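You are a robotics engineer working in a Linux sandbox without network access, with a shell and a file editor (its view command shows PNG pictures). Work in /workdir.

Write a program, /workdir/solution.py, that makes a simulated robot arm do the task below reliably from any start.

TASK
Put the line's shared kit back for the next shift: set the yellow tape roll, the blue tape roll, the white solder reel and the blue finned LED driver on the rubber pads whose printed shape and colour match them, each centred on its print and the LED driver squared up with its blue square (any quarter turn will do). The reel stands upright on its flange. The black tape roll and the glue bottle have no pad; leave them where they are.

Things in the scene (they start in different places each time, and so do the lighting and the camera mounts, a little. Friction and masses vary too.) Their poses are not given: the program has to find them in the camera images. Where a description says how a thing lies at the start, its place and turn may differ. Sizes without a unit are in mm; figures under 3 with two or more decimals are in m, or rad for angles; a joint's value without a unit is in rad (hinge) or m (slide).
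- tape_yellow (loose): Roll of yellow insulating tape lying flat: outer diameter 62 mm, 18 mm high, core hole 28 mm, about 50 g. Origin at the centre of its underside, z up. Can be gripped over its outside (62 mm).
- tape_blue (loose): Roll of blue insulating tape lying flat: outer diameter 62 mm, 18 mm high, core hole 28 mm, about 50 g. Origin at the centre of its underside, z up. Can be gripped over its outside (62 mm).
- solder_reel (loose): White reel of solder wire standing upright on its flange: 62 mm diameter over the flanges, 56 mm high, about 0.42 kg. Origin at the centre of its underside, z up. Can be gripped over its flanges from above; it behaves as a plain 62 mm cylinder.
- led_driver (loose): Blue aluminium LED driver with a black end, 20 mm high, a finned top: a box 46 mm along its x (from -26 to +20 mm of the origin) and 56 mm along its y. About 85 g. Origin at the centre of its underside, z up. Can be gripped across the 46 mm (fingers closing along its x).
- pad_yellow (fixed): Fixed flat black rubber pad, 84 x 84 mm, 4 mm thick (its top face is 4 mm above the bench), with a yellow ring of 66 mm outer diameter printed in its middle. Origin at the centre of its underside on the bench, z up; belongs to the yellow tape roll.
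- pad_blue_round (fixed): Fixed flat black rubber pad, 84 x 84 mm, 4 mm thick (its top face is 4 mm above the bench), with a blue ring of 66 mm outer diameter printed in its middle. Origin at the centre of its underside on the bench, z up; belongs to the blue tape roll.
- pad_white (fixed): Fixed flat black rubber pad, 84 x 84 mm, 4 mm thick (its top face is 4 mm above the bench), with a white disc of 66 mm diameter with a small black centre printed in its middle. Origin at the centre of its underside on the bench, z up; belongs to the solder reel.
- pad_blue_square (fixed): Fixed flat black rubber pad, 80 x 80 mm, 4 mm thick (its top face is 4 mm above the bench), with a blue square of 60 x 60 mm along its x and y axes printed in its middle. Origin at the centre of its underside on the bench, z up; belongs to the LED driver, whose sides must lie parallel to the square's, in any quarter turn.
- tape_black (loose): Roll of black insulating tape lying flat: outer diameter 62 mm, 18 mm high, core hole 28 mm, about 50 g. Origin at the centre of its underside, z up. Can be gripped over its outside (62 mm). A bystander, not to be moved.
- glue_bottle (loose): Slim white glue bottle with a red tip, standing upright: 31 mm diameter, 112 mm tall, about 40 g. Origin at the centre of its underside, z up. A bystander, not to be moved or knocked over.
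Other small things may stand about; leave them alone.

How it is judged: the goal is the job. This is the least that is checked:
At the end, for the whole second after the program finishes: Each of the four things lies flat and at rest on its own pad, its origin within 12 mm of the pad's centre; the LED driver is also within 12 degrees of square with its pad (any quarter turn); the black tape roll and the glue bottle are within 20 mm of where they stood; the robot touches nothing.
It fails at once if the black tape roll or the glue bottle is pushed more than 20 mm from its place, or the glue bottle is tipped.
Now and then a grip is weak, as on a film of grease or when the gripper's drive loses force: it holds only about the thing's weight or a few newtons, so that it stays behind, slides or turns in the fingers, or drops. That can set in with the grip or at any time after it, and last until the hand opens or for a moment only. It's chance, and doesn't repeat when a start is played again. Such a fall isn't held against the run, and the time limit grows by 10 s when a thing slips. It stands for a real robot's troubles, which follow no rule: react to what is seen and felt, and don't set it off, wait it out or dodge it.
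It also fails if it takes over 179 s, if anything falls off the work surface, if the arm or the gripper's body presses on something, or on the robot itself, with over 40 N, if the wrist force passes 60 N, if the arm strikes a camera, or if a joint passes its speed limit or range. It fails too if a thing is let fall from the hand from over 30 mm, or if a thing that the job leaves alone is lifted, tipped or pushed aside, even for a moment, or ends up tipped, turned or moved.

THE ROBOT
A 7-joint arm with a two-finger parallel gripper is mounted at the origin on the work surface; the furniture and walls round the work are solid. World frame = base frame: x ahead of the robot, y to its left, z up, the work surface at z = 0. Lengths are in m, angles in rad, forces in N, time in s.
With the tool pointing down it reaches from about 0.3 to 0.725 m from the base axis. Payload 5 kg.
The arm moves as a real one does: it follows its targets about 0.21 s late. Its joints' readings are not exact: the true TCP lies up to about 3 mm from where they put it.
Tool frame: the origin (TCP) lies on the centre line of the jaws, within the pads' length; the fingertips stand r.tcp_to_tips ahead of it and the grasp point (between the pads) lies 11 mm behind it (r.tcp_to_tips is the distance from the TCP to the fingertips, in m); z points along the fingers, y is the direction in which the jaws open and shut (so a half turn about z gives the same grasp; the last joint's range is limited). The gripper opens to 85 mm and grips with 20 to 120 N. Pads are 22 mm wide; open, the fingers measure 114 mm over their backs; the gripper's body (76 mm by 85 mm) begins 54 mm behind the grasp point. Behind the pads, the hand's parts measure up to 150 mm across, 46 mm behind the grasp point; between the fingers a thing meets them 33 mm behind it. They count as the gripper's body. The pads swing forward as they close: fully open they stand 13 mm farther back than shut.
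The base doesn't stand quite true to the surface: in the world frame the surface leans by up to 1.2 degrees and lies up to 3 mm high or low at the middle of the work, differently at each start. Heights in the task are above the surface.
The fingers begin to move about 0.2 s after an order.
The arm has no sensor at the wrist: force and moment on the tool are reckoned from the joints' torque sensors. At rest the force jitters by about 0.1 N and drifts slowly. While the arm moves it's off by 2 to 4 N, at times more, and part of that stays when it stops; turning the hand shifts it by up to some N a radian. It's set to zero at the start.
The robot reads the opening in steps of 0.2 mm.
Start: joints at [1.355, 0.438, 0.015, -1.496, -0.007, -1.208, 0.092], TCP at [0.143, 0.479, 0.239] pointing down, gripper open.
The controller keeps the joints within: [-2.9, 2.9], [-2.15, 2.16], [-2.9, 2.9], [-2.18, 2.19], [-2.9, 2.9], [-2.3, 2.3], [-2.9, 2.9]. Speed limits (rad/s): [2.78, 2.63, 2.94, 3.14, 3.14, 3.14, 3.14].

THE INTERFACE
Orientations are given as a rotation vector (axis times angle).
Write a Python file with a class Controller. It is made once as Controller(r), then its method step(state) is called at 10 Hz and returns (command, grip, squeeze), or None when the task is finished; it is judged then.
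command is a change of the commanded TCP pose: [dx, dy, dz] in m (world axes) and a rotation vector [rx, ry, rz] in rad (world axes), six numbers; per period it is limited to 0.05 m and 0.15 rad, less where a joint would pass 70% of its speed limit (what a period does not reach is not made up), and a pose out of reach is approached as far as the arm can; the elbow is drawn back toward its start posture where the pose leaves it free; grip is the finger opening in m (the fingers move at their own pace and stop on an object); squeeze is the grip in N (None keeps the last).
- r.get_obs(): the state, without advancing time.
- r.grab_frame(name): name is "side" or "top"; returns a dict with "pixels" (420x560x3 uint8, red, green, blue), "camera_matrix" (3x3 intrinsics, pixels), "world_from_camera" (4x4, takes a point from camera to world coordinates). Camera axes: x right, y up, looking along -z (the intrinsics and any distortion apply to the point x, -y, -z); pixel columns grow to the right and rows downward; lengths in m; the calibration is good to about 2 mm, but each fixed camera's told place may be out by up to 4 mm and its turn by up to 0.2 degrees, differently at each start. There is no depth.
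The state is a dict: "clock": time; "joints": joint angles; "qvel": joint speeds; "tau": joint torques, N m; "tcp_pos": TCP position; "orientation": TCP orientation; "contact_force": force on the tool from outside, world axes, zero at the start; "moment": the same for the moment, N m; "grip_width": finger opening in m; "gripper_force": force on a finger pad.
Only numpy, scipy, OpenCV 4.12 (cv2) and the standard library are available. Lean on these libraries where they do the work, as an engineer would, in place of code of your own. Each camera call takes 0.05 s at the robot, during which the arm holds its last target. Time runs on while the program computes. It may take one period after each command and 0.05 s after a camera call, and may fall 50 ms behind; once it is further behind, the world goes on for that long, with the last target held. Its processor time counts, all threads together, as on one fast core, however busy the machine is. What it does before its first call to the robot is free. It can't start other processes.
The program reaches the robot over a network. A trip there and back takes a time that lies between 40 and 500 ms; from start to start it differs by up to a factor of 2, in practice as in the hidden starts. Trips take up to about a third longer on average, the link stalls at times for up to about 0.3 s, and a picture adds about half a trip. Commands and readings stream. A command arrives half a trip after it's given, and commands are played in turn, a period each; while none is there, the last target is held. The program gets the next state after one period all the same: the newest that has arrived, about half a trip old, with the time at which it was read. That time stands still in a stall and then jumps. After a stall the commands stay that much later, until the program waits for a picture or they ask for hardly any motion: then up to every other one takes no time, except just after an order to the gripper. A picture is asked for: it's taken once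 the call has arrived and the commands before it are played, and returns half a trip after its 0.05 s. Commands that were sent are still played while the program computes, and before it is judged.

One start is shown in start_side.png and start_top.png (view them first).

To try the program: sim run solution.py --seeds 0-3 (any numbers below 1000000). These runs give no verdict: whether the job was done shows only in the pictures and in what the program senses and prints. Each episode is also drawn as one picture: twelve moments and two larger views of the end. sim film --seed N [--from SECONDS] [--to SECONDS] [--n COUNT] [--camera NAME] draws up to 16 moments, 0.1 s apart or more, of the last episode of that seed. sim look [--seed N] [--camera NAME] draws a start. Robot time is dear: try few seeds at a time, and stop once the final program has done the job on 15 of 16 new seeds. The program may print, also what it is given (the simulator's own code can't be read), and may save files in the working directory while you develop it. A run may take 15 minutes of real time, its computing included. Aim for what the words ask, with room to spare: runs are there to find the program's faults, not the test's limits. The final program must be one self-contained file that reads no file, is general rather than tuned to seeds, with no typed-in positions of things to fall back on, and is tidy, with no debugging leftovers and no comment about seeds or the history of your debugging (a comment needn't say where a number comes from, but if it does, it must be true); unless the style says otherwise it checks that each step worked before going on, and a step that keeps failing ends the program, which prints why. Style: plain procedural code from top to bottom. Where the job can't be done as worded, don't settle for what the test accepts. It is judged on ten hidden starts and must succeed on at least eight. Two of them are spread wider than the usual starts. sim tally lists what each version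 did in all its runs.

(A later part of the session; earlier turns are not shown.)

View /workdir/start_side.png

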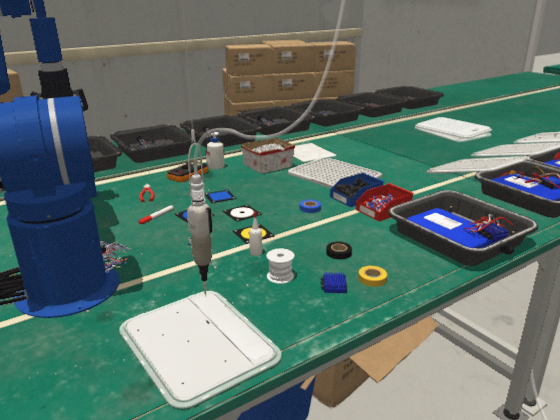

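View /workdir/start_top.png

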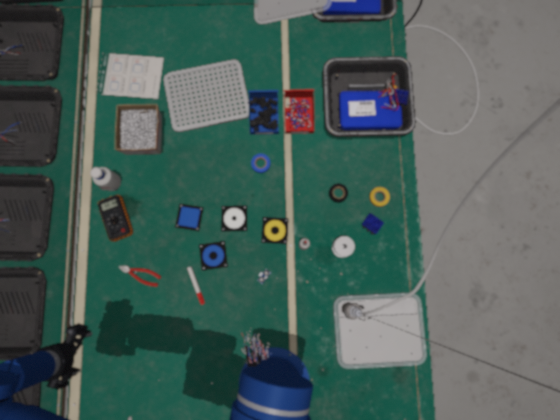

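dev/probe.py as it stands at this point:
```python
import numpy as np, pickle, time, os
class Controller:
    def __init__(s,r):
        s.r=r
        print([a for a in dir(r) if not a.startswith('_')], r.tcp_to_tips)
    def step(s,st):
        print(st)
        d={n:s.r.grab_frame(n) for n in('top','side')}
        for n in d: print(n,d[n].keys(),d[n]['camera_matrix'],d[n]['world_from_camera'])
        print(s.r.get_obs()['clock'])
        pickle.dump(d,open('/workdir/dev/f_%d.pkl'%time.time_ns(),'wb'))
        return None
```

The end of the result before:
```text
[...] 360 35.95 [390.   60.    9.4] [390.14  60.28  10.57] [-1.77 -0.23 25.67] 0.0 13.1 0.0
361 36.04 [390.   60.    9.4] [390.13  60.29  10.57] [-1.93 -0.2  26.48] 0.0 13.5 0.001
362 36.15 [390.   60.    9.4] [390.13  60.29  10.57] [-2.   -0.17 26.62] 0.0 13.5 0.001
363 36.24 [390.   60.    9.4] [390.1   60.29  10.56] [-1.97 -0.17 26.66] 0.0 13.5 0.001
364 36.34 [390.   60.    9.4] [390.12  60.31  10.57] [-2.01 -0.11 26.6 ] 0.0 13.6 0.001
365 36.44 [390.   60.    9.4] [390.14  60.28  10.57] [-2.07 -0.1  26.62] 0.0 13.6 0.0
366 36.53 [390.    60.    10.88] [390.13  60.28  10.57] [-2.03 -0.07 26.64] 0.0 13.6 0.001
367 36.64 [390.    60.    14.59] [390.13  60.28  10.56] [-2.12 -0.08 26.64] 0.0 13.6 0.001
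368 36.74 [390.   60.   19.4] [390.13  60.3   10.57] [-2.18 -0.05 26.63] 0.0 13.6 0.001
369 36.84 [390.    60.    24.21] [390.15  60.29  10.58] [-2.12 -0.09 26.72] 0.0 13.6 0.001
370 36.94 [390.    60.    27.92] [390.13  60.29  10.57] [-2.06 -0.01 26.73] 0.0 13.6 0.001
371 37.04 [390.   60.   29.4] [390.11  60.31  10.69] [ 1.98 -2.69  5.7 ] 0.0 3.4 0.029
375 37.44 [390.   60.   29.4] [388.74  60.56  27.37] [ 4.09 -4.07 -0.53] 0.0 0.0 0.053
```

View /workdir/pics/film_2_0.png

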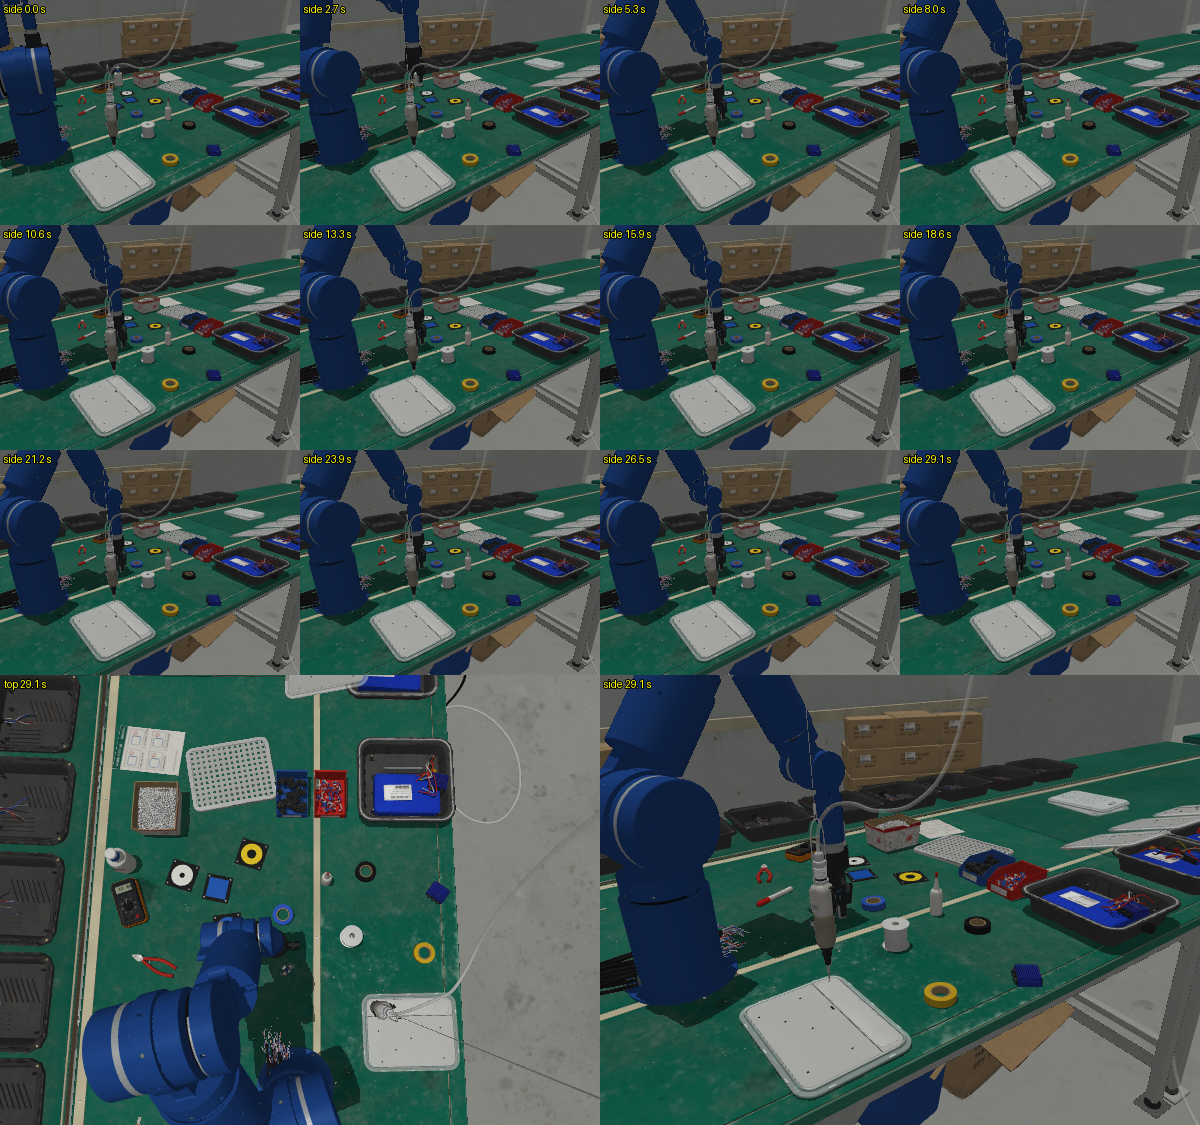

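```bash
cd /workdir; cat > dev/z.py <<'E'
import cv2,numpy as np,pickle,glob
d=pickle.load(open(sorted(glob.glob('dev/f_*.pkl'))[0],'rb'))
t=d['top']['pixels'][:,:,::-1]; s=d['side']['pixels'][:,:,::-1]
print(np.abs(t.astype(int)-cv2.imread('dev/looks/top_0.png')).mean())
def c(im,u,v,r=20): return cv2.resize(im[v-r:v+r,u-r:u+r],(320,320),interpolation=cv2.INTER_NEAREST)
P=[(169,186),(203,198),(235,166),(212,235),(264,223),(397,259),(328,244),(410,202),(305,189),(342,183)]
T=[c(t,*p) for p in P]
S=[c(s,*p) for p in [(233,174),(238,186),(286,188),(215,198),(251,213),(314,299),(272,243),(396,281),(310,205),(349,234)]]
cv2.imwrite('dev/m.png',np.vstack([np.hstack(T[:5]),np.hstack(S[:5]),np.hstack(T[5:]),np.hstack(S[5:])]))
K=d['top']['camera_matrix'];M=d['top']['world_from_camera']
def w(u,v,z=0):
    r=M[:3,:3]@np.array([(u-K[0,2])/K[0,0],-(v-K[1,2])/K[1,1],-1]); return (M[:3,3]+r*(z-M[2,3])/r[2]).round(3)
for p in P+[(296,130),(296,330),(270,130),(380,132),(420,200),(350,298),(130,210),(200,128),(150,150),(268,275),(200,280),(160,275)]: print(p,w(*p),t[p[1],p[0]][::-1],t[p[1],p[0]+7][::-1])
E
python3 dev/z.py
```

View /workdir/dev/m.png

```text
0.5175396825396825
(169, 186) [0.613 0.352 0.   ] [68 67 66] [197 195 193]
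(203, 198) [0.574 0.24  0.   ] [ 51  96 168] [ 50  93 163]
(235, 166) [0.681 0.139 0.   ] [38 37 36] [201 181  74]
(212, 235) [0.453 0.207 0.   ] [37 37 37] [ 55  99 170]
(264, 223) [0.492 0.042 0.   ] [37 96 80] [ 76  95 163]
(397, 259) [ 0.379 -0.379  0.   ] [28 94 78] [165 138  68]
(328, 244) [ 0.426 -0.162  0.   ] [164 162 162] [186 184 184]
(410, 202) [ 0.562 -0.428  0.   ] [ 30  38 114] [ 30  36 108]
(305, 189) [ 0.604 -0.09   0.   ] [146 140 138] [45 93 79]
(342, 183) [ 0.624 -0.211  0.   ] [49 99 85] [64 55 45]
(296, 130) [ 0.804 -0.062  0.   ] [113  50  44] [110  77  75]
(296, 330) [ 0.161 -0.06   0.   ] [173 165 148] [45 95 81]
(270, 130) [0.804 0.025 0.   ] [86 89 95] [ 84  89 101]
(380, 132) [ 0.798 -0.34  -0.   ] [97 95 95] [95 92 93]
(420, 200) [ 0.569 -0.46   0.   ] [34 64 90] [115 125 119]
(350, 298) [ 0.258 -0.228  0.   ] [110 124 119] [127 138 135]
(130, 210) [0.534 0.475 0.   ] [82 49 27] [38 79 66]
(200, 128) [0.811 0.258 0.   ] [43 99 83] [42 99 83]
(150, 150) [0.735 0.421 0.   ] [33 76 65] [32 76 64]
(268, 275) [0.328 0.027 0.   ] [ 78  92 114] [ 57 100  87]
(200, 280) [0.312 0.24  0.   ] [133 134 130] [45 97 83]
(160, 275) [0.327 0.367 0.   ] [76 91 77] [52 97 83]
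```

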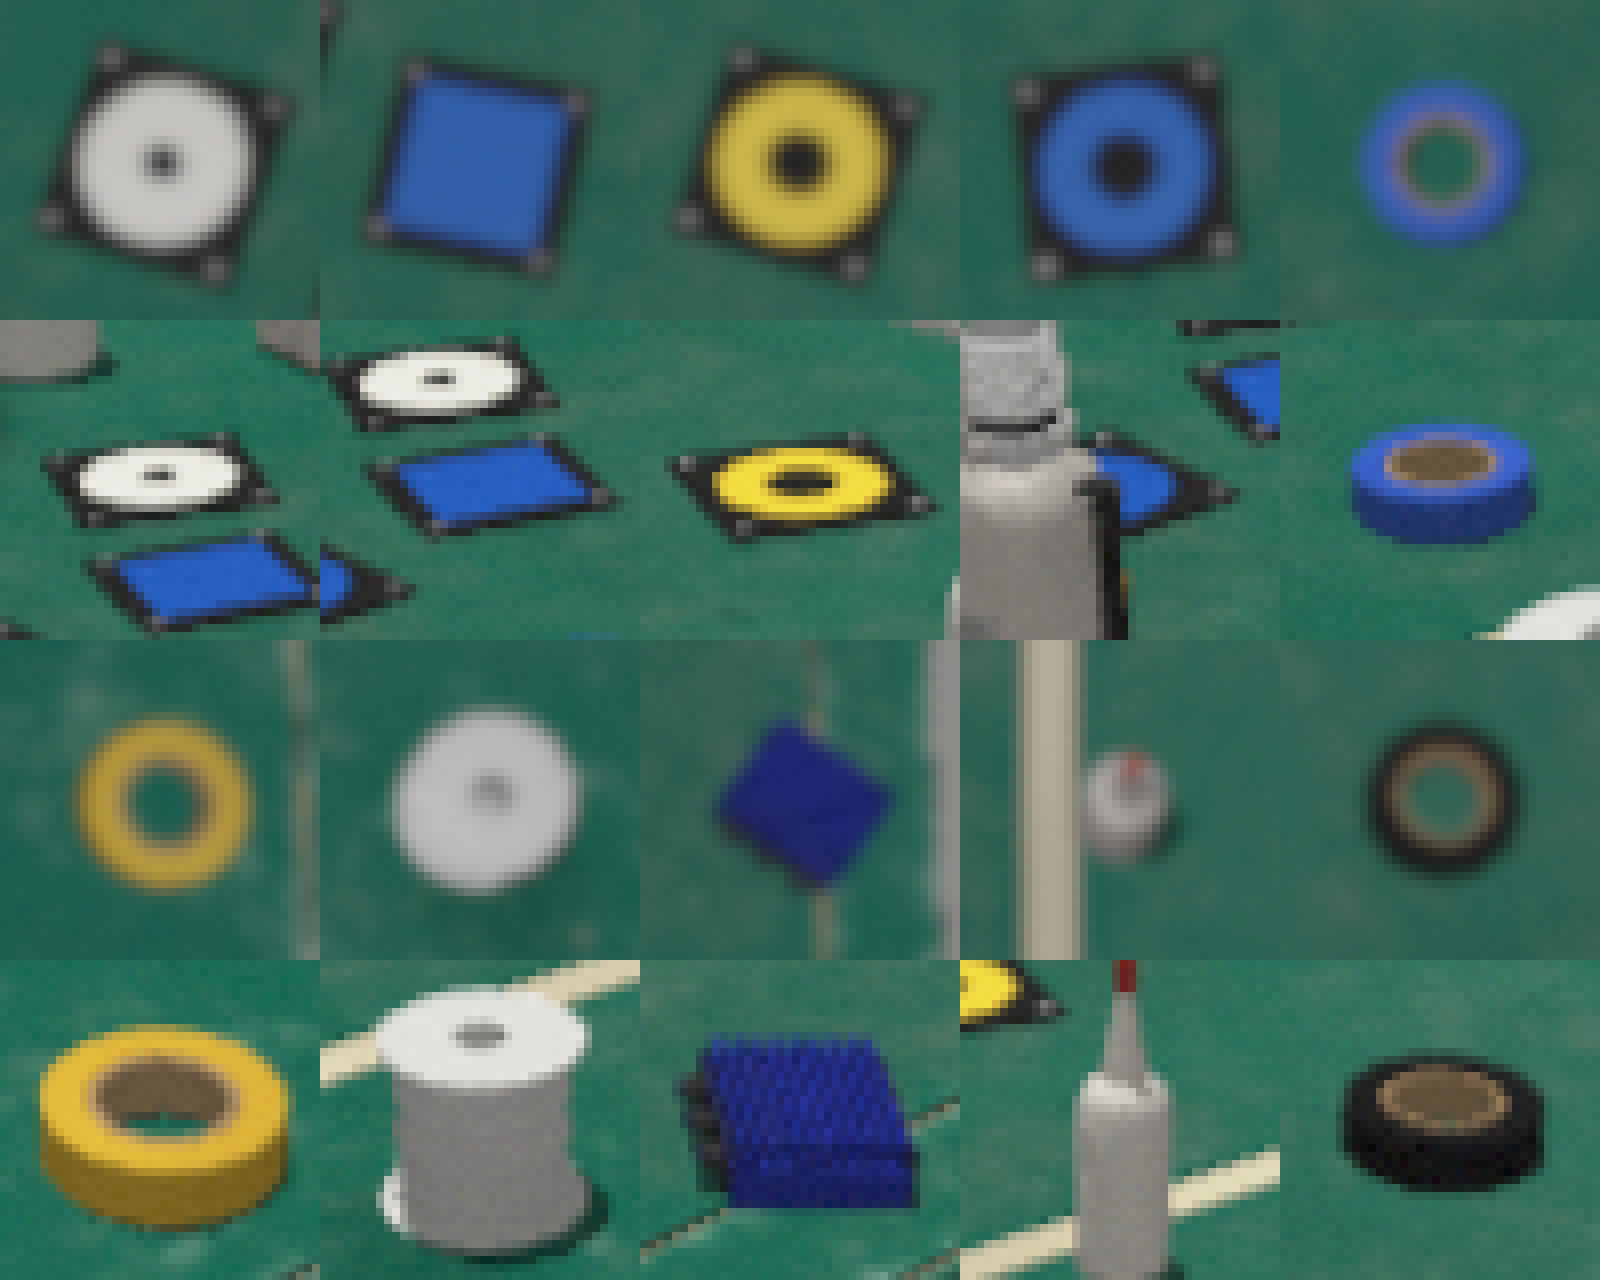

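```bash
cd /workdir; cat > dev/probe.py <<'E'
import pickle, glob, cv2, numpy as np
class Controller:
    def __init__(s,r): s.r=r
    def step(s,st):
        d={n:s.r.grab_frame(n) for n in('top','side')}
        import time
        pickle.dump(d,open('/workdir/dev/f_%d.pkl'%time.time_ns(),'wb'))
        print(round(s.r.get_obs()['clock'],2))
E
sim run dev/probe.py --seeds 20-31 | grep -v peaks | paste - - - ; ls dev/*.pkl | wc -l
```

```bash
cd /workdir; cat > solution.py <<'E'
"""Put the tape rolls, the solder reel and the LED driver on their matching pads.

The top camera gives the places of things, the side camera the lean of the bench and one slow
touch its height. Things are then moved one at a time, with a fresh look after each move.

A pose is (x, y, z, yaw), in m and rad. Functions that move the arm are generators that yield
one command per control period.
"""
from itertools import product
from types import SimpleNamespace

import cv2
import numpy as np
from scipy.optimize import least_squares
from scipy.spatial.transform import Rotation

MM = 0.001
PAD_OF = {"led_driver": "pad_blue_square", "tape_yellow": "pad_yellow",
          "tape_blue": "pad_blue_round", "solder_reel": "pad_white"}
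BYSTANDERS = ("tape_black", "glue_bottle")
PAD_HEIGHT = 4 * MM


class GiveUp(Exception):
    """A step keeps failing, so the program ends."""


# ------------------------------------------------------------------ what things look like

def disc(radius):
    angles = np.linspace(0, 2 * np.pi, 32, endpoint=False)
    return radius * np.c_[np.cos(angles), np.sin(angles)]


def box(x0, x1, half_y):
    return np.array([[x0, -half_y], [x1, -half_y], [x1, half_y], [x0, half_y]], float)


def model(radius, height, colours, prisms, rings, bore=None, period=None):
    """Describe a thing; lengths are given in mm.

    colours: four rough RGB values.
    prisms:  (outline, bottom, top, colour of the wall, colour of the top), in painting order.
    rings:   (colour class, height, inner radius, outer radius, expected there?), for the search.
    bore:    radius of a through hole.
    period:  turn after which it looks the same again; None for round things.
    """
    return SimpleNamespace(radius=radius * MM, height=height * MM, colours=np.array(colours, float),
                           prisms=prisms, rings=rings, bore=bore, period=period)


def pad_model(half, rgb, outline, spot, rings):
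    screws = [(disc(4) + (half - 7) * np.array(corner), 4, 4, 2, 2)
              for corner in product((-1, 1), repeat=2)]
    prisms = [(box(-half, half, half), 0, 4, 1, 1), (outline, 4, 4, 0, 0), *screws]
    if spot:
        prisms.append((disc(spot), 4, 4, 1, 1))
    return model(half, 4, [rgb, (38, 38, 38), (120, 120, 120), (0, 0, 0)], prisms, rings,
                 period=np.pi / 2)


def tape_model(hue, rgb):
    return model(31, 18, [rgb, 0.6 * np.array(rgb), (140, 115, 90), (95, 78, 55)],
                 [(disc(30), 0, 18, 1, 0), (disc(19), 18, 18, 2, 2), (disc(16), 18, 18, 3, 3)],
                 [(hue, 18, 21, 27, True), (hue, 18, 0, 13, False), (hue, 18, 38, 43, False)],
                 bore=16)


DARK_RIM = ("dark", 4, 37, 41, True)
MODELS = {
    "pad_yellow": pad_model(42, (200, 180, 70), disc(33), 12,
                            [("yellow", 4, 16, 29, True), ("dark", 4, 0, 7, True), DARK_RIM]),
    "pad_blue_round": pad_model(42, (52, 97, 168), disc(33), 12,
                                [("blue", 4, 16, 29, True), ("dark", 4, 0, 7, True), DARK_RIM]),
    "pad_white": pad_model(42, (197, 195, 193), disc(33), 6, [("white", 4, 11, 29, True), DARK_RIM]),
    "pad_blue_square": pad_model(40, (52, 97, 168), box(-30, 30, 30), 0,
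                                 [("blue", 4, 0, 10, True), ("blue", 4, 24, 30, True),
                                  ("blue", 4, 44, 50, False)]),
    "solder_reel": model(31, 56, [(187, 185, 185), (115, 113, 112), (125, 122, 120), (180, 178, 178)],
                         [(disc(31), 0, 2, 1, 3), (disc(26), 2, 54, 1, 1), (disc(31), 54, 56, 1, 0),
                          (disc(7), 56, 56, 2, 2)],
                         [("white", 56, 12, 28, True), ("white", 56, 42, 50, False)]),
    "tape_yellow": tape_model("yellow", (180, 148, 60)),
    "tape_blue": tape_model("blue", (62, 90, 175)),
    "led_driver": model(37, 20, [(30, 36, 115), (20, 24, 80), (30, 30, 32), (0, 0, 0)],
                        [(box(-26, -20, 22), 0, 16, 2, 2), (box(-20, 20, 28), 0, 20, 1, 0)],
                        [("blue", 20, 0, 17, True), ("blue", 20, 32, 40, False)], period=2 * np.pi),
    "tape_black": tape_model("dark", (32, 32, 32)),
    "glue_bottle": model(16, 112, [(180, 178, 175), (125, 122, 118), (150, 50, 45), (0, 0, 0)],
                         [(disc(15.5), 0, 70, 1, 0), (disc(6), 70, 98, 1, 1), (disc(3.5), 98, 112, 2, 2)],
                         [("white", 60, 6, 13, True), ("red", 106, 0, 3, True),
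                          ("red", 106, 10, 16, False), ("white", 60, 30, 38, False)]),
}


# ------------------------------------------------------------------ vision

SUPERSAMPLE = 4
LENS_BLUR = {"top": 0.95, "side": 0.5}      # pixels
CELL = 2 * MM
GRID = np.stack(np.meshgrid(np.arange(0.1, 0.82, CELL), np.arange(-0.66, 0.66, CELL),
                            indexing="ij"), axis=-1)
GRID_IN_REACH = np.abs(np.linalg.norm(GRID, axis=-1) - 0.52) < 0.25
GOOD_FIT = 0.5                              # share of the contrast that a fit may leave unexplained
X, Y, Z, YAW = np.eye(4)


def turned(points, yaw):
    c, s = np.cos(yaw), np.sin(yaw)
    return points @ np.array([[c, s], [-s, c]])


def wrapped(angle, period):
    return (angle + period / 2) % period - period / 2


def bench_height(plane, xy):
    return plane[0] + xy @ plane[1:]


def project(view, xy, z):
    points = np.concatenate([xy, np.broadcast_to(z, xy.shape[:-1])[..., None]], axis=-1)
    uvw = (points - view.eye) @ view.matrix.T
    return uvw[..., :2] / uvw[..., 2:]


def take_view(robot, camera):
    frame = robot.grab_frame(camera)
    mount = np.asarray(frame["world_from_camera"])
    view = SimpleNamespace(pixels=frame["pixels"], eye=mount[:3, 3], blur=LENS_BLUR[camera],
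                           matrix=frame["camera_matrix"] @ np.diag([1, -1, -1]) @ mount[:3, :3].T)
    bench = resample(view, view.pixels, np.zeros(3), 0)[GRID_IN_REACH][::20]
    view.bench_rgb = np.median(bench[bench[:, 1] > 1.3 * bench[:, 0]], axis=0)
    view.brightness = view.bench_rgb[1] / 96
    return view


def resample(view, image, plane, height):
    """The image as a map over GRID, true for what lies at this height above the bench."""
    uv = project(view, GRID, bench_height(plane, GRID) + height).astype(np.float32)
    return cv2.remap(image, uv, None, cv2.INTER_LINEAR)


def colour_classes(view):
    """How much each pixel belongs to each colour class, from 0 to 1."""
    r, g, b = cv2.split(view.pixels.astype(np.float32) / np.float32(view.brightness))
    total = r + g + b + 20

    def ramp(value, low, high):
        return np.clip((value - low) / (high - low), 0, 1)

    blue = ramp((b - np.maximum(r, g)) / total, 0.03, 0.12)
    yellow = ramp((np.minimum(r, g) - b) / total, 0.07, 0.14)
    darkest = np.minimum(np.minimum(r, g), b)
    return {"blue": blue, "yellow": yellow,
            "white": ramp(darkest, 65, 110) * ramp(darkest / total, 0.22, 0.27),
            "dark": ramp(g, 90, 62) * ramp((g - r) / total, 0.2, 0.12),
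            "red": ramp((r - np.maximum(g, b)) / total, 0.02, 0.07) * (1 - yellow)}


def likely_places(view, classes, plane, name, count):
    """The best few (score, pose) at which the thing's pattern of colour rings shows."""
    score = GRID_IN_REACH.astype(np.float32)
    for hue, height, inner, outer, expected in MODELS[name].rings:
        steps = np.arange(-outer // 2, outer // 2 + 2) * CELL / MM
        steps = steps[np.abs(steps) <= outer]
        radius = np.hypot(*np.meshgrid(steps, steps))
        ring = ((radius >= inner) & (radius <= outer)).astype(np.float32)
        share = cv2.filter2D(resample(view, classes[hue], plane, height * MM), -1, ring / ring.sum())
        score *= share if expected else 1 - share
    places = []
    for _ in range(count):
        _, best, _, (col, row) = cv2.minMaxLoc(score)
        places.append((best, np.r_[GRID[row, col], bench_height(plane, GRID[row, col]), 0]))
        cv2.circle(score, (col, row), int(45 * MM / CELL), 0, -1)
    return places


def window_round(view, name, pose, margin):
    """Rows and columns of the picture that hold the thing and a margin round it."""
    shape = MODELS[name]
    rim = pose[:2] + disc(shape.radius * (1.42 if name in PAD_OF.values() else 1) + margin)
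    uv = np.vstack([project(view, rim, pose[2] + z) for z in (-margin / 2, shape.height + margin / 2)])
    size = np.array(view.pixels.shape[1::-1])
    low = np.clip(uv.min(axis=0).astype(int), 0, size - 4)
    high = np.clip(uv.max(axis=0).astype(int) + 2, low + 4, size)
    return slice(low[1], high[1]), slice(low[0], high[0])


def render(view, name, pose, window):
    """Share of each pixel of the window that each of the model's four colours covers."""
    rows, cols = window
    size = (cols.stop - cols.start, rows.stop - rows.start)
    canvas = np.zeros((size[1] * SUPERSAMPLE, size[0] * SUPERSAMPLE, 4), np.uint8)
    inks = 255 * np.eye(5, 4)

    def corners(outline, height):
        uv = project(view, pose[:2] + turned(outline * MM, pose[3]), pose[2] + height * MM)
        return ((uv - (cols.start, rows.start) + 0.5) * SUPERSAMPLE - 0.5).astype(np.float32)

    def paint(points, colour):
        hull = np.round(cv2.convexHull(points) * 16).astype(np.int32)
        cv2.fillConvexPoly(canvas, hull, inks[colour].tolist(), shift=4)

    shape = MODELS[name]
    for outline, bottom, top, wall_colour, top_colour in shape.prisms:
        lid = corners(outline, top)
        if top > bottom:
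            paint(np.vstack([lid, corners(outline, bottom)]), wall_colour)
        paint(lid, top_colour)
    if shape.bore:
        area, through = cv2.intersectConvexConvex(corners(disc(shape.bore), 0),
                                                  corners(disc(shape.bore), shape.height / MM))
        if area > 1:
            paint(through, 4)
    cover = cv2.resize(canvas, size, interpolation=cv2.INTER_AREA).astype(np.float32) / 255
    return cv2.GaussianBlur(cover, (0, 0), view.blur)


def fit(view, backdrop, name, starts, axes, colours=None):
    """Fit the model, drawn over the backdrop, to the picture.

    The best of the starts is refined along the axes (steps in pose) and in colour. The result
    has the pose, the colours, the robust cost, and the misfit: the share of the contrast with the
    backdrop that is left unexplained.
    """
    starts, axes = np.array(starts), np.array(axes)
    window = window_round(view, name, starts.mean(axis=0), np.ptp(starts[:, :3], axis=0).max() / 2 + 12 * MM)
    seen = view.pixels[window].reshape(-1, 3).astype(np.float32)
    behind = backdrop[window].reshape(-1, 3).astype(np.float32)
    usual = MODELS[name].colours * view.brightness if colours is None else colours
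    colours, scale = usual, 25 * view.brightness

    def cover_at(pose):
        return render(view, name, pose, window).reshape(-1, 4)

    def error(cover):
        return seen - cover @ colours - (1 - cover.sum(axis=1, keepdims=True)) * behind

    def cost(pose):
        return np.log1p((error(cover_at(pose)) / scale) ** 2).sum()

    pose = min(starts, key=cost)
    for _ in range(2):
        cover = cover_at(pose)
        weighted = cover / (1 + (error(cover) ** 2).mean(axis=1, keepdims=True) / (2 * scale) ** 2)
        colours = colours + np.linalg.solve(weighted.T @ cover + 2 * np.eye(4),
                                            weighted.T @ error(cover) + 2 * (usual - colours))

        def residual(step):
            return error(cover_at(pose + step @ axes)).ravel()

        def slopes(step):
            return np.stack([residual(step + d) - residual(step - d) for d in np.eye(len(axes))], axis=1) / 2

        pose = pose + least_squares(residual, np.zeros(len(axes)), slopes, loss="cauchy", f_scale=scale,
                                    x_scale=3.0, max_nfev=7).x @ axes
    cover = cover_at(pose)
    inside = cover.sum(axis=1) > 0.05
    misfit = np.abs(error(cover)[inside]).sum() / (np.abs(seen - behind)[inside].sum() + 1)
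    return SimpleNamespace(pose=pose, colours=colours, cost=cost(pose), misfit=misfit if inside.any() else 1)


def fit_from_above(view, backdrop, name, guess, spread=0.0, colours=None):
    """Fit place and turn, searching up to the spread round the guess."""
    period = MODELS[name].period
    shifts = np.linspace(-spread, spread, 1 + 2 * round(spread / (10 * MM)))
    yaws = np.arange(0, min(period, np.pi), np.pi / 10) if period else [0]
    starts = [np.r_[guess[:3] + (dx, dy, 0), yaw] for dx, dy, yaw in product(shifts, shifts, yaws)]
    axes = [MM * X, MM * Y] + ([0.03 * YAW] if period else [])
    found = fit(view, backdrop, name, starts, axes, colours)
    if name == "led_driver":
        reverse = fit(view, backdrop, name, [found.pose + np.pi * YAW], axes, colours)
        found = fit(view, backdrop, name, [found.pose], axes, colours)
        found = min(found, reverse, key=lambda result: result.cost)
    return found


def painted_out(view, poses):
    """The picture with these things replaced by what surrounds them."""
    mask = np.zeros(view.pixels.shape[:2], np.uint8)
    for name, pose in poses.items():
        window = window_round(view, name, pose, 10 * MM)
        for yaw in (0, 0.4, 0.8, 1.2) if pose[3] == 0 else (0,):
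            mask[window] |= render(view, name, pose + yaw * YAW, window).sum(axis=2) > 0.02
    mask = cv2.morphologyEx(mask, cv2.MORPH_CLOSE, np.ones((13, 13), np.uint8))
    return cv2.inpaint(view.pixels, cv2.dilate(mask, np.ones((3, 3), np.uint8)), 3, cv2.INPAINT_TELEA)
E
```

```text
seed 20: ran (1.68 s)	  printed:	    0.33
seed 21: ran (1.92 s)	  printed:	    0.53
seed 22: ran (1.86 s)	  printed:	    0.48
seed 23: ran (1.78 s)	  printed:	    0.42
seed 24: ran (1.89 s)	  printed:	    0.51
seed 25: ran (1.77 s)	  printed:	    0.42
seed 26: ran (1.85 s)	  printed:	    0.47
seed 27: ran (1.77 s)	  printed:	    0.41
seed 28: ran (1.77 s)	  printed:	    0.42
seed 29: ran (1.71 s)	  printed:	    0.36
seed 30: ran (1.71 s)	  printed:	    0.36
seed 31: ran (1.79 s)	  printed:	    0.42
12 run		
14
```

```bash
cd /workdir; python3 - <<'E'
s=open('solution.py').read()
s=s.replace('''        for yaw in (0, 0.4, 0.8, 1.2) if pose[3] == 0 else (0,):
            mask[window] |= render(view, name, pose + yaw * YAW, window).sum(axis=2) > 0.02
''','''        mask[window] |= render(view, name, pose, window).sum(axis=2) > 0.02
''')
s+='''

def plain_bench(view):
    return np.broadcast_to(view.bench_rgb, view.pixels.shape)


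def find_everything(top):
    """Rough poses of all pads and things, taking the bench for level."""
    classes, poses = colour_classes(top), {}
    for name in MODELS:
        places = [(score, pose) for score, pose in likely_places(top, classes, np.zeros(3), name, 5)
                  if all(np.linalg.norm(pose[:2] - other[:2]) > 45 * MM for other in poses.values())]
        fits = [(score, fit_from_above(top, plain_bench(top), name, pose))
                for score, pose in places if score > max(0.02, 0.4 * places[0][0])]
        fits = [(score * (1 - found.misfit) ** 2, found) for score, found in fits if found.misfit < 0.7]
        if not fits:
            raise GiveUp(f"{name} is not to be seen")
        poses[name] = max(fits, key=lambda pair: pair[0])[1].pose
    return poses


def estimate_plane(top, side, poses):
    """The bench's plane (height at the origin, two slopes), triangulated from the two cameras."""
    points, heights = [], []
    for name in [*PAD_OF, *PAD_OF.values(), "tape_black"]:
        pose = poses[name]
        ray = top.eye - pose[:3]
        up = MM * np.r_[ray / ray[2], 0]
        across = np.cross(side.eye - pose[:3], (0, 0, 1))
        across = MM * np.r_[across / np.linalg.norm(across), 0]
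        starts = [pose + a * up + b * across for a, b in product(range(-20, 21, 4), range(-12, 13, 6))]
        found = fit(side, plain_bench(side), name, starts, [up, across])
        if found.misfit < 0.4:
            points.append(pose[:2])
            heights.append(found.pose[2])
    if len(points) < 4:
        raise GiveUp("the side camera shows too few things to tell how the bench leans")
    points, heights = np.array(points), np.array(heights)

    def residual(plane):
        return np.r_[(bench_height(plane, points) - heights) / MM, plane[1:] / 0.02]

    return least_squares(residual, np.r_[np.median(heights), 0, 0], loss="soft_l1", x_scale=MM).x
'''
open('solution.py','w').write(s)
E
cat > dev/tv.py <<'E'
import sys,glob,pickle,time; sys.path.insert(0,'/workdir')
import numpy as np,cv2, solution as S
cv2.setNumThreads(1)
np.set_printoptions(precision=2,suppress=True,linewidth=200)
class Rb:
    def __init__(s,d): s.d=d
    def grab_frame(s,n): return s.d[n]
F=[pickle.load(open(f,'rb')) for f in sorted(glob.glob('dev/f_*.pkl'))]
of=S.fit; rec=[]
def f2(view,*a,**k):
    r=of(view,*a,**k); rec.append((view,a[1],r)); return r
S.fit=f2
def tile(v,n,p):
    uv=S.project(v,p[:2],p[2]+S.MODELS[n].height/2).astype(int); w=(slice(uv[1]-22,uv[1]+22),slice(uv[0]-22,uv[0]+22))
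    im=cv2.resize(v.pixels[w],None,fx=4,fy=4,interpolation=cv2.INTER_CUBIC)
    for o,z0,z1,_,_ in S.MODELS[n].prisms[:3 if 'pad' not in n else 2]:
        q=S.project(v,p[:2]+S.turned(o*1e-3,p[3]),p[2]+z1*1e-3)
        cv2.polylines(im,[(((q-uv+22+.5)*4-.5)*16).astype(np.int32)],True,(255,0,255),1,cv2.LINE_AA,4)
    return im[:,:,::-1]
if __name__=='__main__':
  rows=[]
  for d in F:
    t=time.process_time(); top=S.take_view(Rb(d),'top'); side=S.take_view(Rb(d),'side')
    rec.clear(); P=S.find_everything(top); t1=time.process_time()
    print(len(rec),'misfit',np.array([[r.misfit for v,n,r in rec if r.pose is P[k]][0] for k in P]), round(top.brightness,2),round(side.brightness,2))
    rec.clear(); pl=S.estimate_plane(top,side,P); t2=time.process_time()
    print('  side mis',np.array([r.misfit for _,_,r in rec]),'\n  res',np.array([1e3*(r.pose[2]-S.bench_height(pl,r.pose[:2])) for _,_,r in rec]))
    print('  mid',round(1e3*S.bench_height(pl,np.array([.52,0])),1),'deg',np.degrees(pl[1:]),'t',round(t1-t,2),round(t2-t1,2))
    rows.append(np.hstack([tile(top,n,p) for n,p in P.items()]))
    rows.append(np.hstack([tile(side,n,r.pose) for _,n,r in rec]+[np.zeros((176,176,3),np.uint8)]))
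  cv2.imwrite('dev/m.png',np.vstack(rows[:10]))
E
python3 dev/tv.py
```

View /workdir/dev/m.png

```text
19 misfit [0.14 0.15 0.14 0.11 0.05 0.12 0.16 0.15 0.13 0.3 ] 1.01 1.16
  side mis [0.26 0.12 0.16 0.14 0.19 0.18 0.86 0.15 0.13] 
  res [-0.27  0.38 -0.33 -0.33  0.2  -0.21  0.99  0.08  0.16]
  mid -0.3 deg [-0.21  0.73] t 1.65 1.95
19 misfit [0.12 0.13 0.11 0.22 0.09 0.17 0.24 0.23 0.3  0.41] 0.93 1.08
  side mis [0.32 0.15 0.24 0.19 0.68 0.19 0.37 0.58 0.23] 
  res [-0.91  0.15  0.93 -0.22 -0.67  0.05  0.28 -0.83 -0.13]
  mid 0.7 deg [ 0.28 -0.91] t 1.25 1.32
20 misfit [0.11 0.12 0.11 0.1  0.08 0.15 0.19 0.13 0.21 0.28] 0.98 1.3
  side mis [0.25 0.25 0.24 0.24 0.22 0.55 0.27 0.15 0.17] 
  res [ 0.31  0.02 -0.49  0.2   0.02 -0.24 -0.13 -0.02 -0.17]
  mid -7.5 deg [-1.33 -0.53] t 1.51 0.91
21 misfit [0.12 0.14 0.12 0.12 0.07 0.17 0.35 0.24 0.29 0.32] 0.93 1.15
  side mis [0.34 0.13 0.45 0.17 0.24 0.17 0.72 0.48 0.15] 
  res [-0.32  0.04 -0.27  0.12  0.21 -0.03 -0.11 -0.17  0.2 ]
  mid 3.1 deg [ 0.28 -0.46] t 1.44 1.51
18 misfit [0.15 0.15 0.12 0.11 0.05 0.26 0.15 0.14 0.18 0.24] 1.08 1.15
  side mis [0.32 0.15 0.18 0.29 0.23 0.2  0.92 0.72 0.14] 
  res [ 0.23 -0.19  0.03 -0.07 -0.09 -0.02 -0.1  -8.35  0.07]
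  mid -0.5 deg [-0.51 -0.24] t 1.61 1.21
20 misfit [0.13 0.13 0.11 0.11 0.05 0.29 0.12 0.18 0.15 0.2 ] 0.99 1.23
  side mis [0.3  0.18 0.3  0.2  0.24 0.19 0.33 0.14 0.16] 
  res [ 0.7  -0.61 -0.33 -0.92  0.2  -0.05  3.98 -0.03 -0.15]
  mid -4.6 deg [-0.17 -0.43] t 1.4 0.93
18 misfit [0.12 0.13 0.1  0.27 0.06 0.16 0.2  0.32 0.2  0.29] 1.03 1.05
  side mis [0.35 0.13 0.64 0.21 0.35 0.19 0.3  0.74 0.15] 
  res [-0.1  -0.07 -0.56 -0.04  0.35  0.02 -0.09 -0.55  0.05]
  mid 6.0 deg [-0.92 -0.12] t 1.34 0.86
20 misfit [0.13 0.15 0.23 0.12 0.08 0.13 0.17 0.26 0.47 0.31] 1.0 1.22
  side mis [0.25 0.17 0.67 0.21 0.38 0.18 0.19 0.28 0.18] 
  res [ 0.12 -0.49  0.35 -0.37 -0.11  0.09 -0.16  0.12  0.52]
  mid -5.4 deg [0.85 0.79] t 1.37 0.73
19 misfit [0.13 0.37 0.13 0.11 0.07 0.14 0.42 0.19 0.46 0.28] 0.93 1.17
  side mis [0.26 0.23 0.31 0.23 0.18 0.77 0.42 0.17 0.64] 
  res [-0.74  0.13  0.13  0.18  0.28  0.13  0.49 -0.04  0.24]
  mid 2.6 deg [0.53 0.97] t 1.36 0.93
19 misfit [0.13 0.14 0.12 0.12 0.08 0.16 0.18 0.15 0.46 0.28] 1.0 1.18
  side mis [0.25 0.14 0.21 0.2  0.2  0.17 0.58 0.62 0.2 ] 
  res [ 0.23 -0.05 -0.3  -0.18  0.02 -0.17  0.07 -0.11  0.49]
  mid -1.2 deg [0.52 0.13] t 1.52 1.58
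23 misfit [0.12 0.12 0.11 0.1  0.09 0.18 0.43 0.35 0.22 0.35] 0.92 1.01
  side mis [0.4  0.47 0.51 0.27 0.45 0.19 0.31 0.28 0.21] 
  res [ 0.84  0.39 -0.31 -0.35  0.24 -0.42  0.45 -0.19 -0.37]
  mid 1.7 deg [ 0.98 -0.61] t 1.94 0.76
20 misfit [0.12 0.14 0.12 0.11 0.07 0.27 0.39 0.16 0.14 0.19] 0.98 1.15
  side mis [0.27 0.15 0.3  0.13 0.26 0.76 0.25 0.16 0.17] 
  res [-0.05 -0.29 -0.32  0.12  0.07  0.97  0.05  0.03  0.23]
  mid 1.4 deg [-0.03 -0.84] t 1.34 1.37
19 misfit [0.15 0.37 0.14 0.12 0.07 0.25 0.18 0.21 0.15 0.27] 1.03 1.31
  side mis [0.34 0.2  0.55 0.25 0.21 0.44 0.43 0.17 0.16] 
  res [-0.18  0.22 -0.17 -0.    0.17 -0.66  0.12 -0.19  0.11]
  mid -5.8 deg [0.75 0.48] t 1.97 1.19
```

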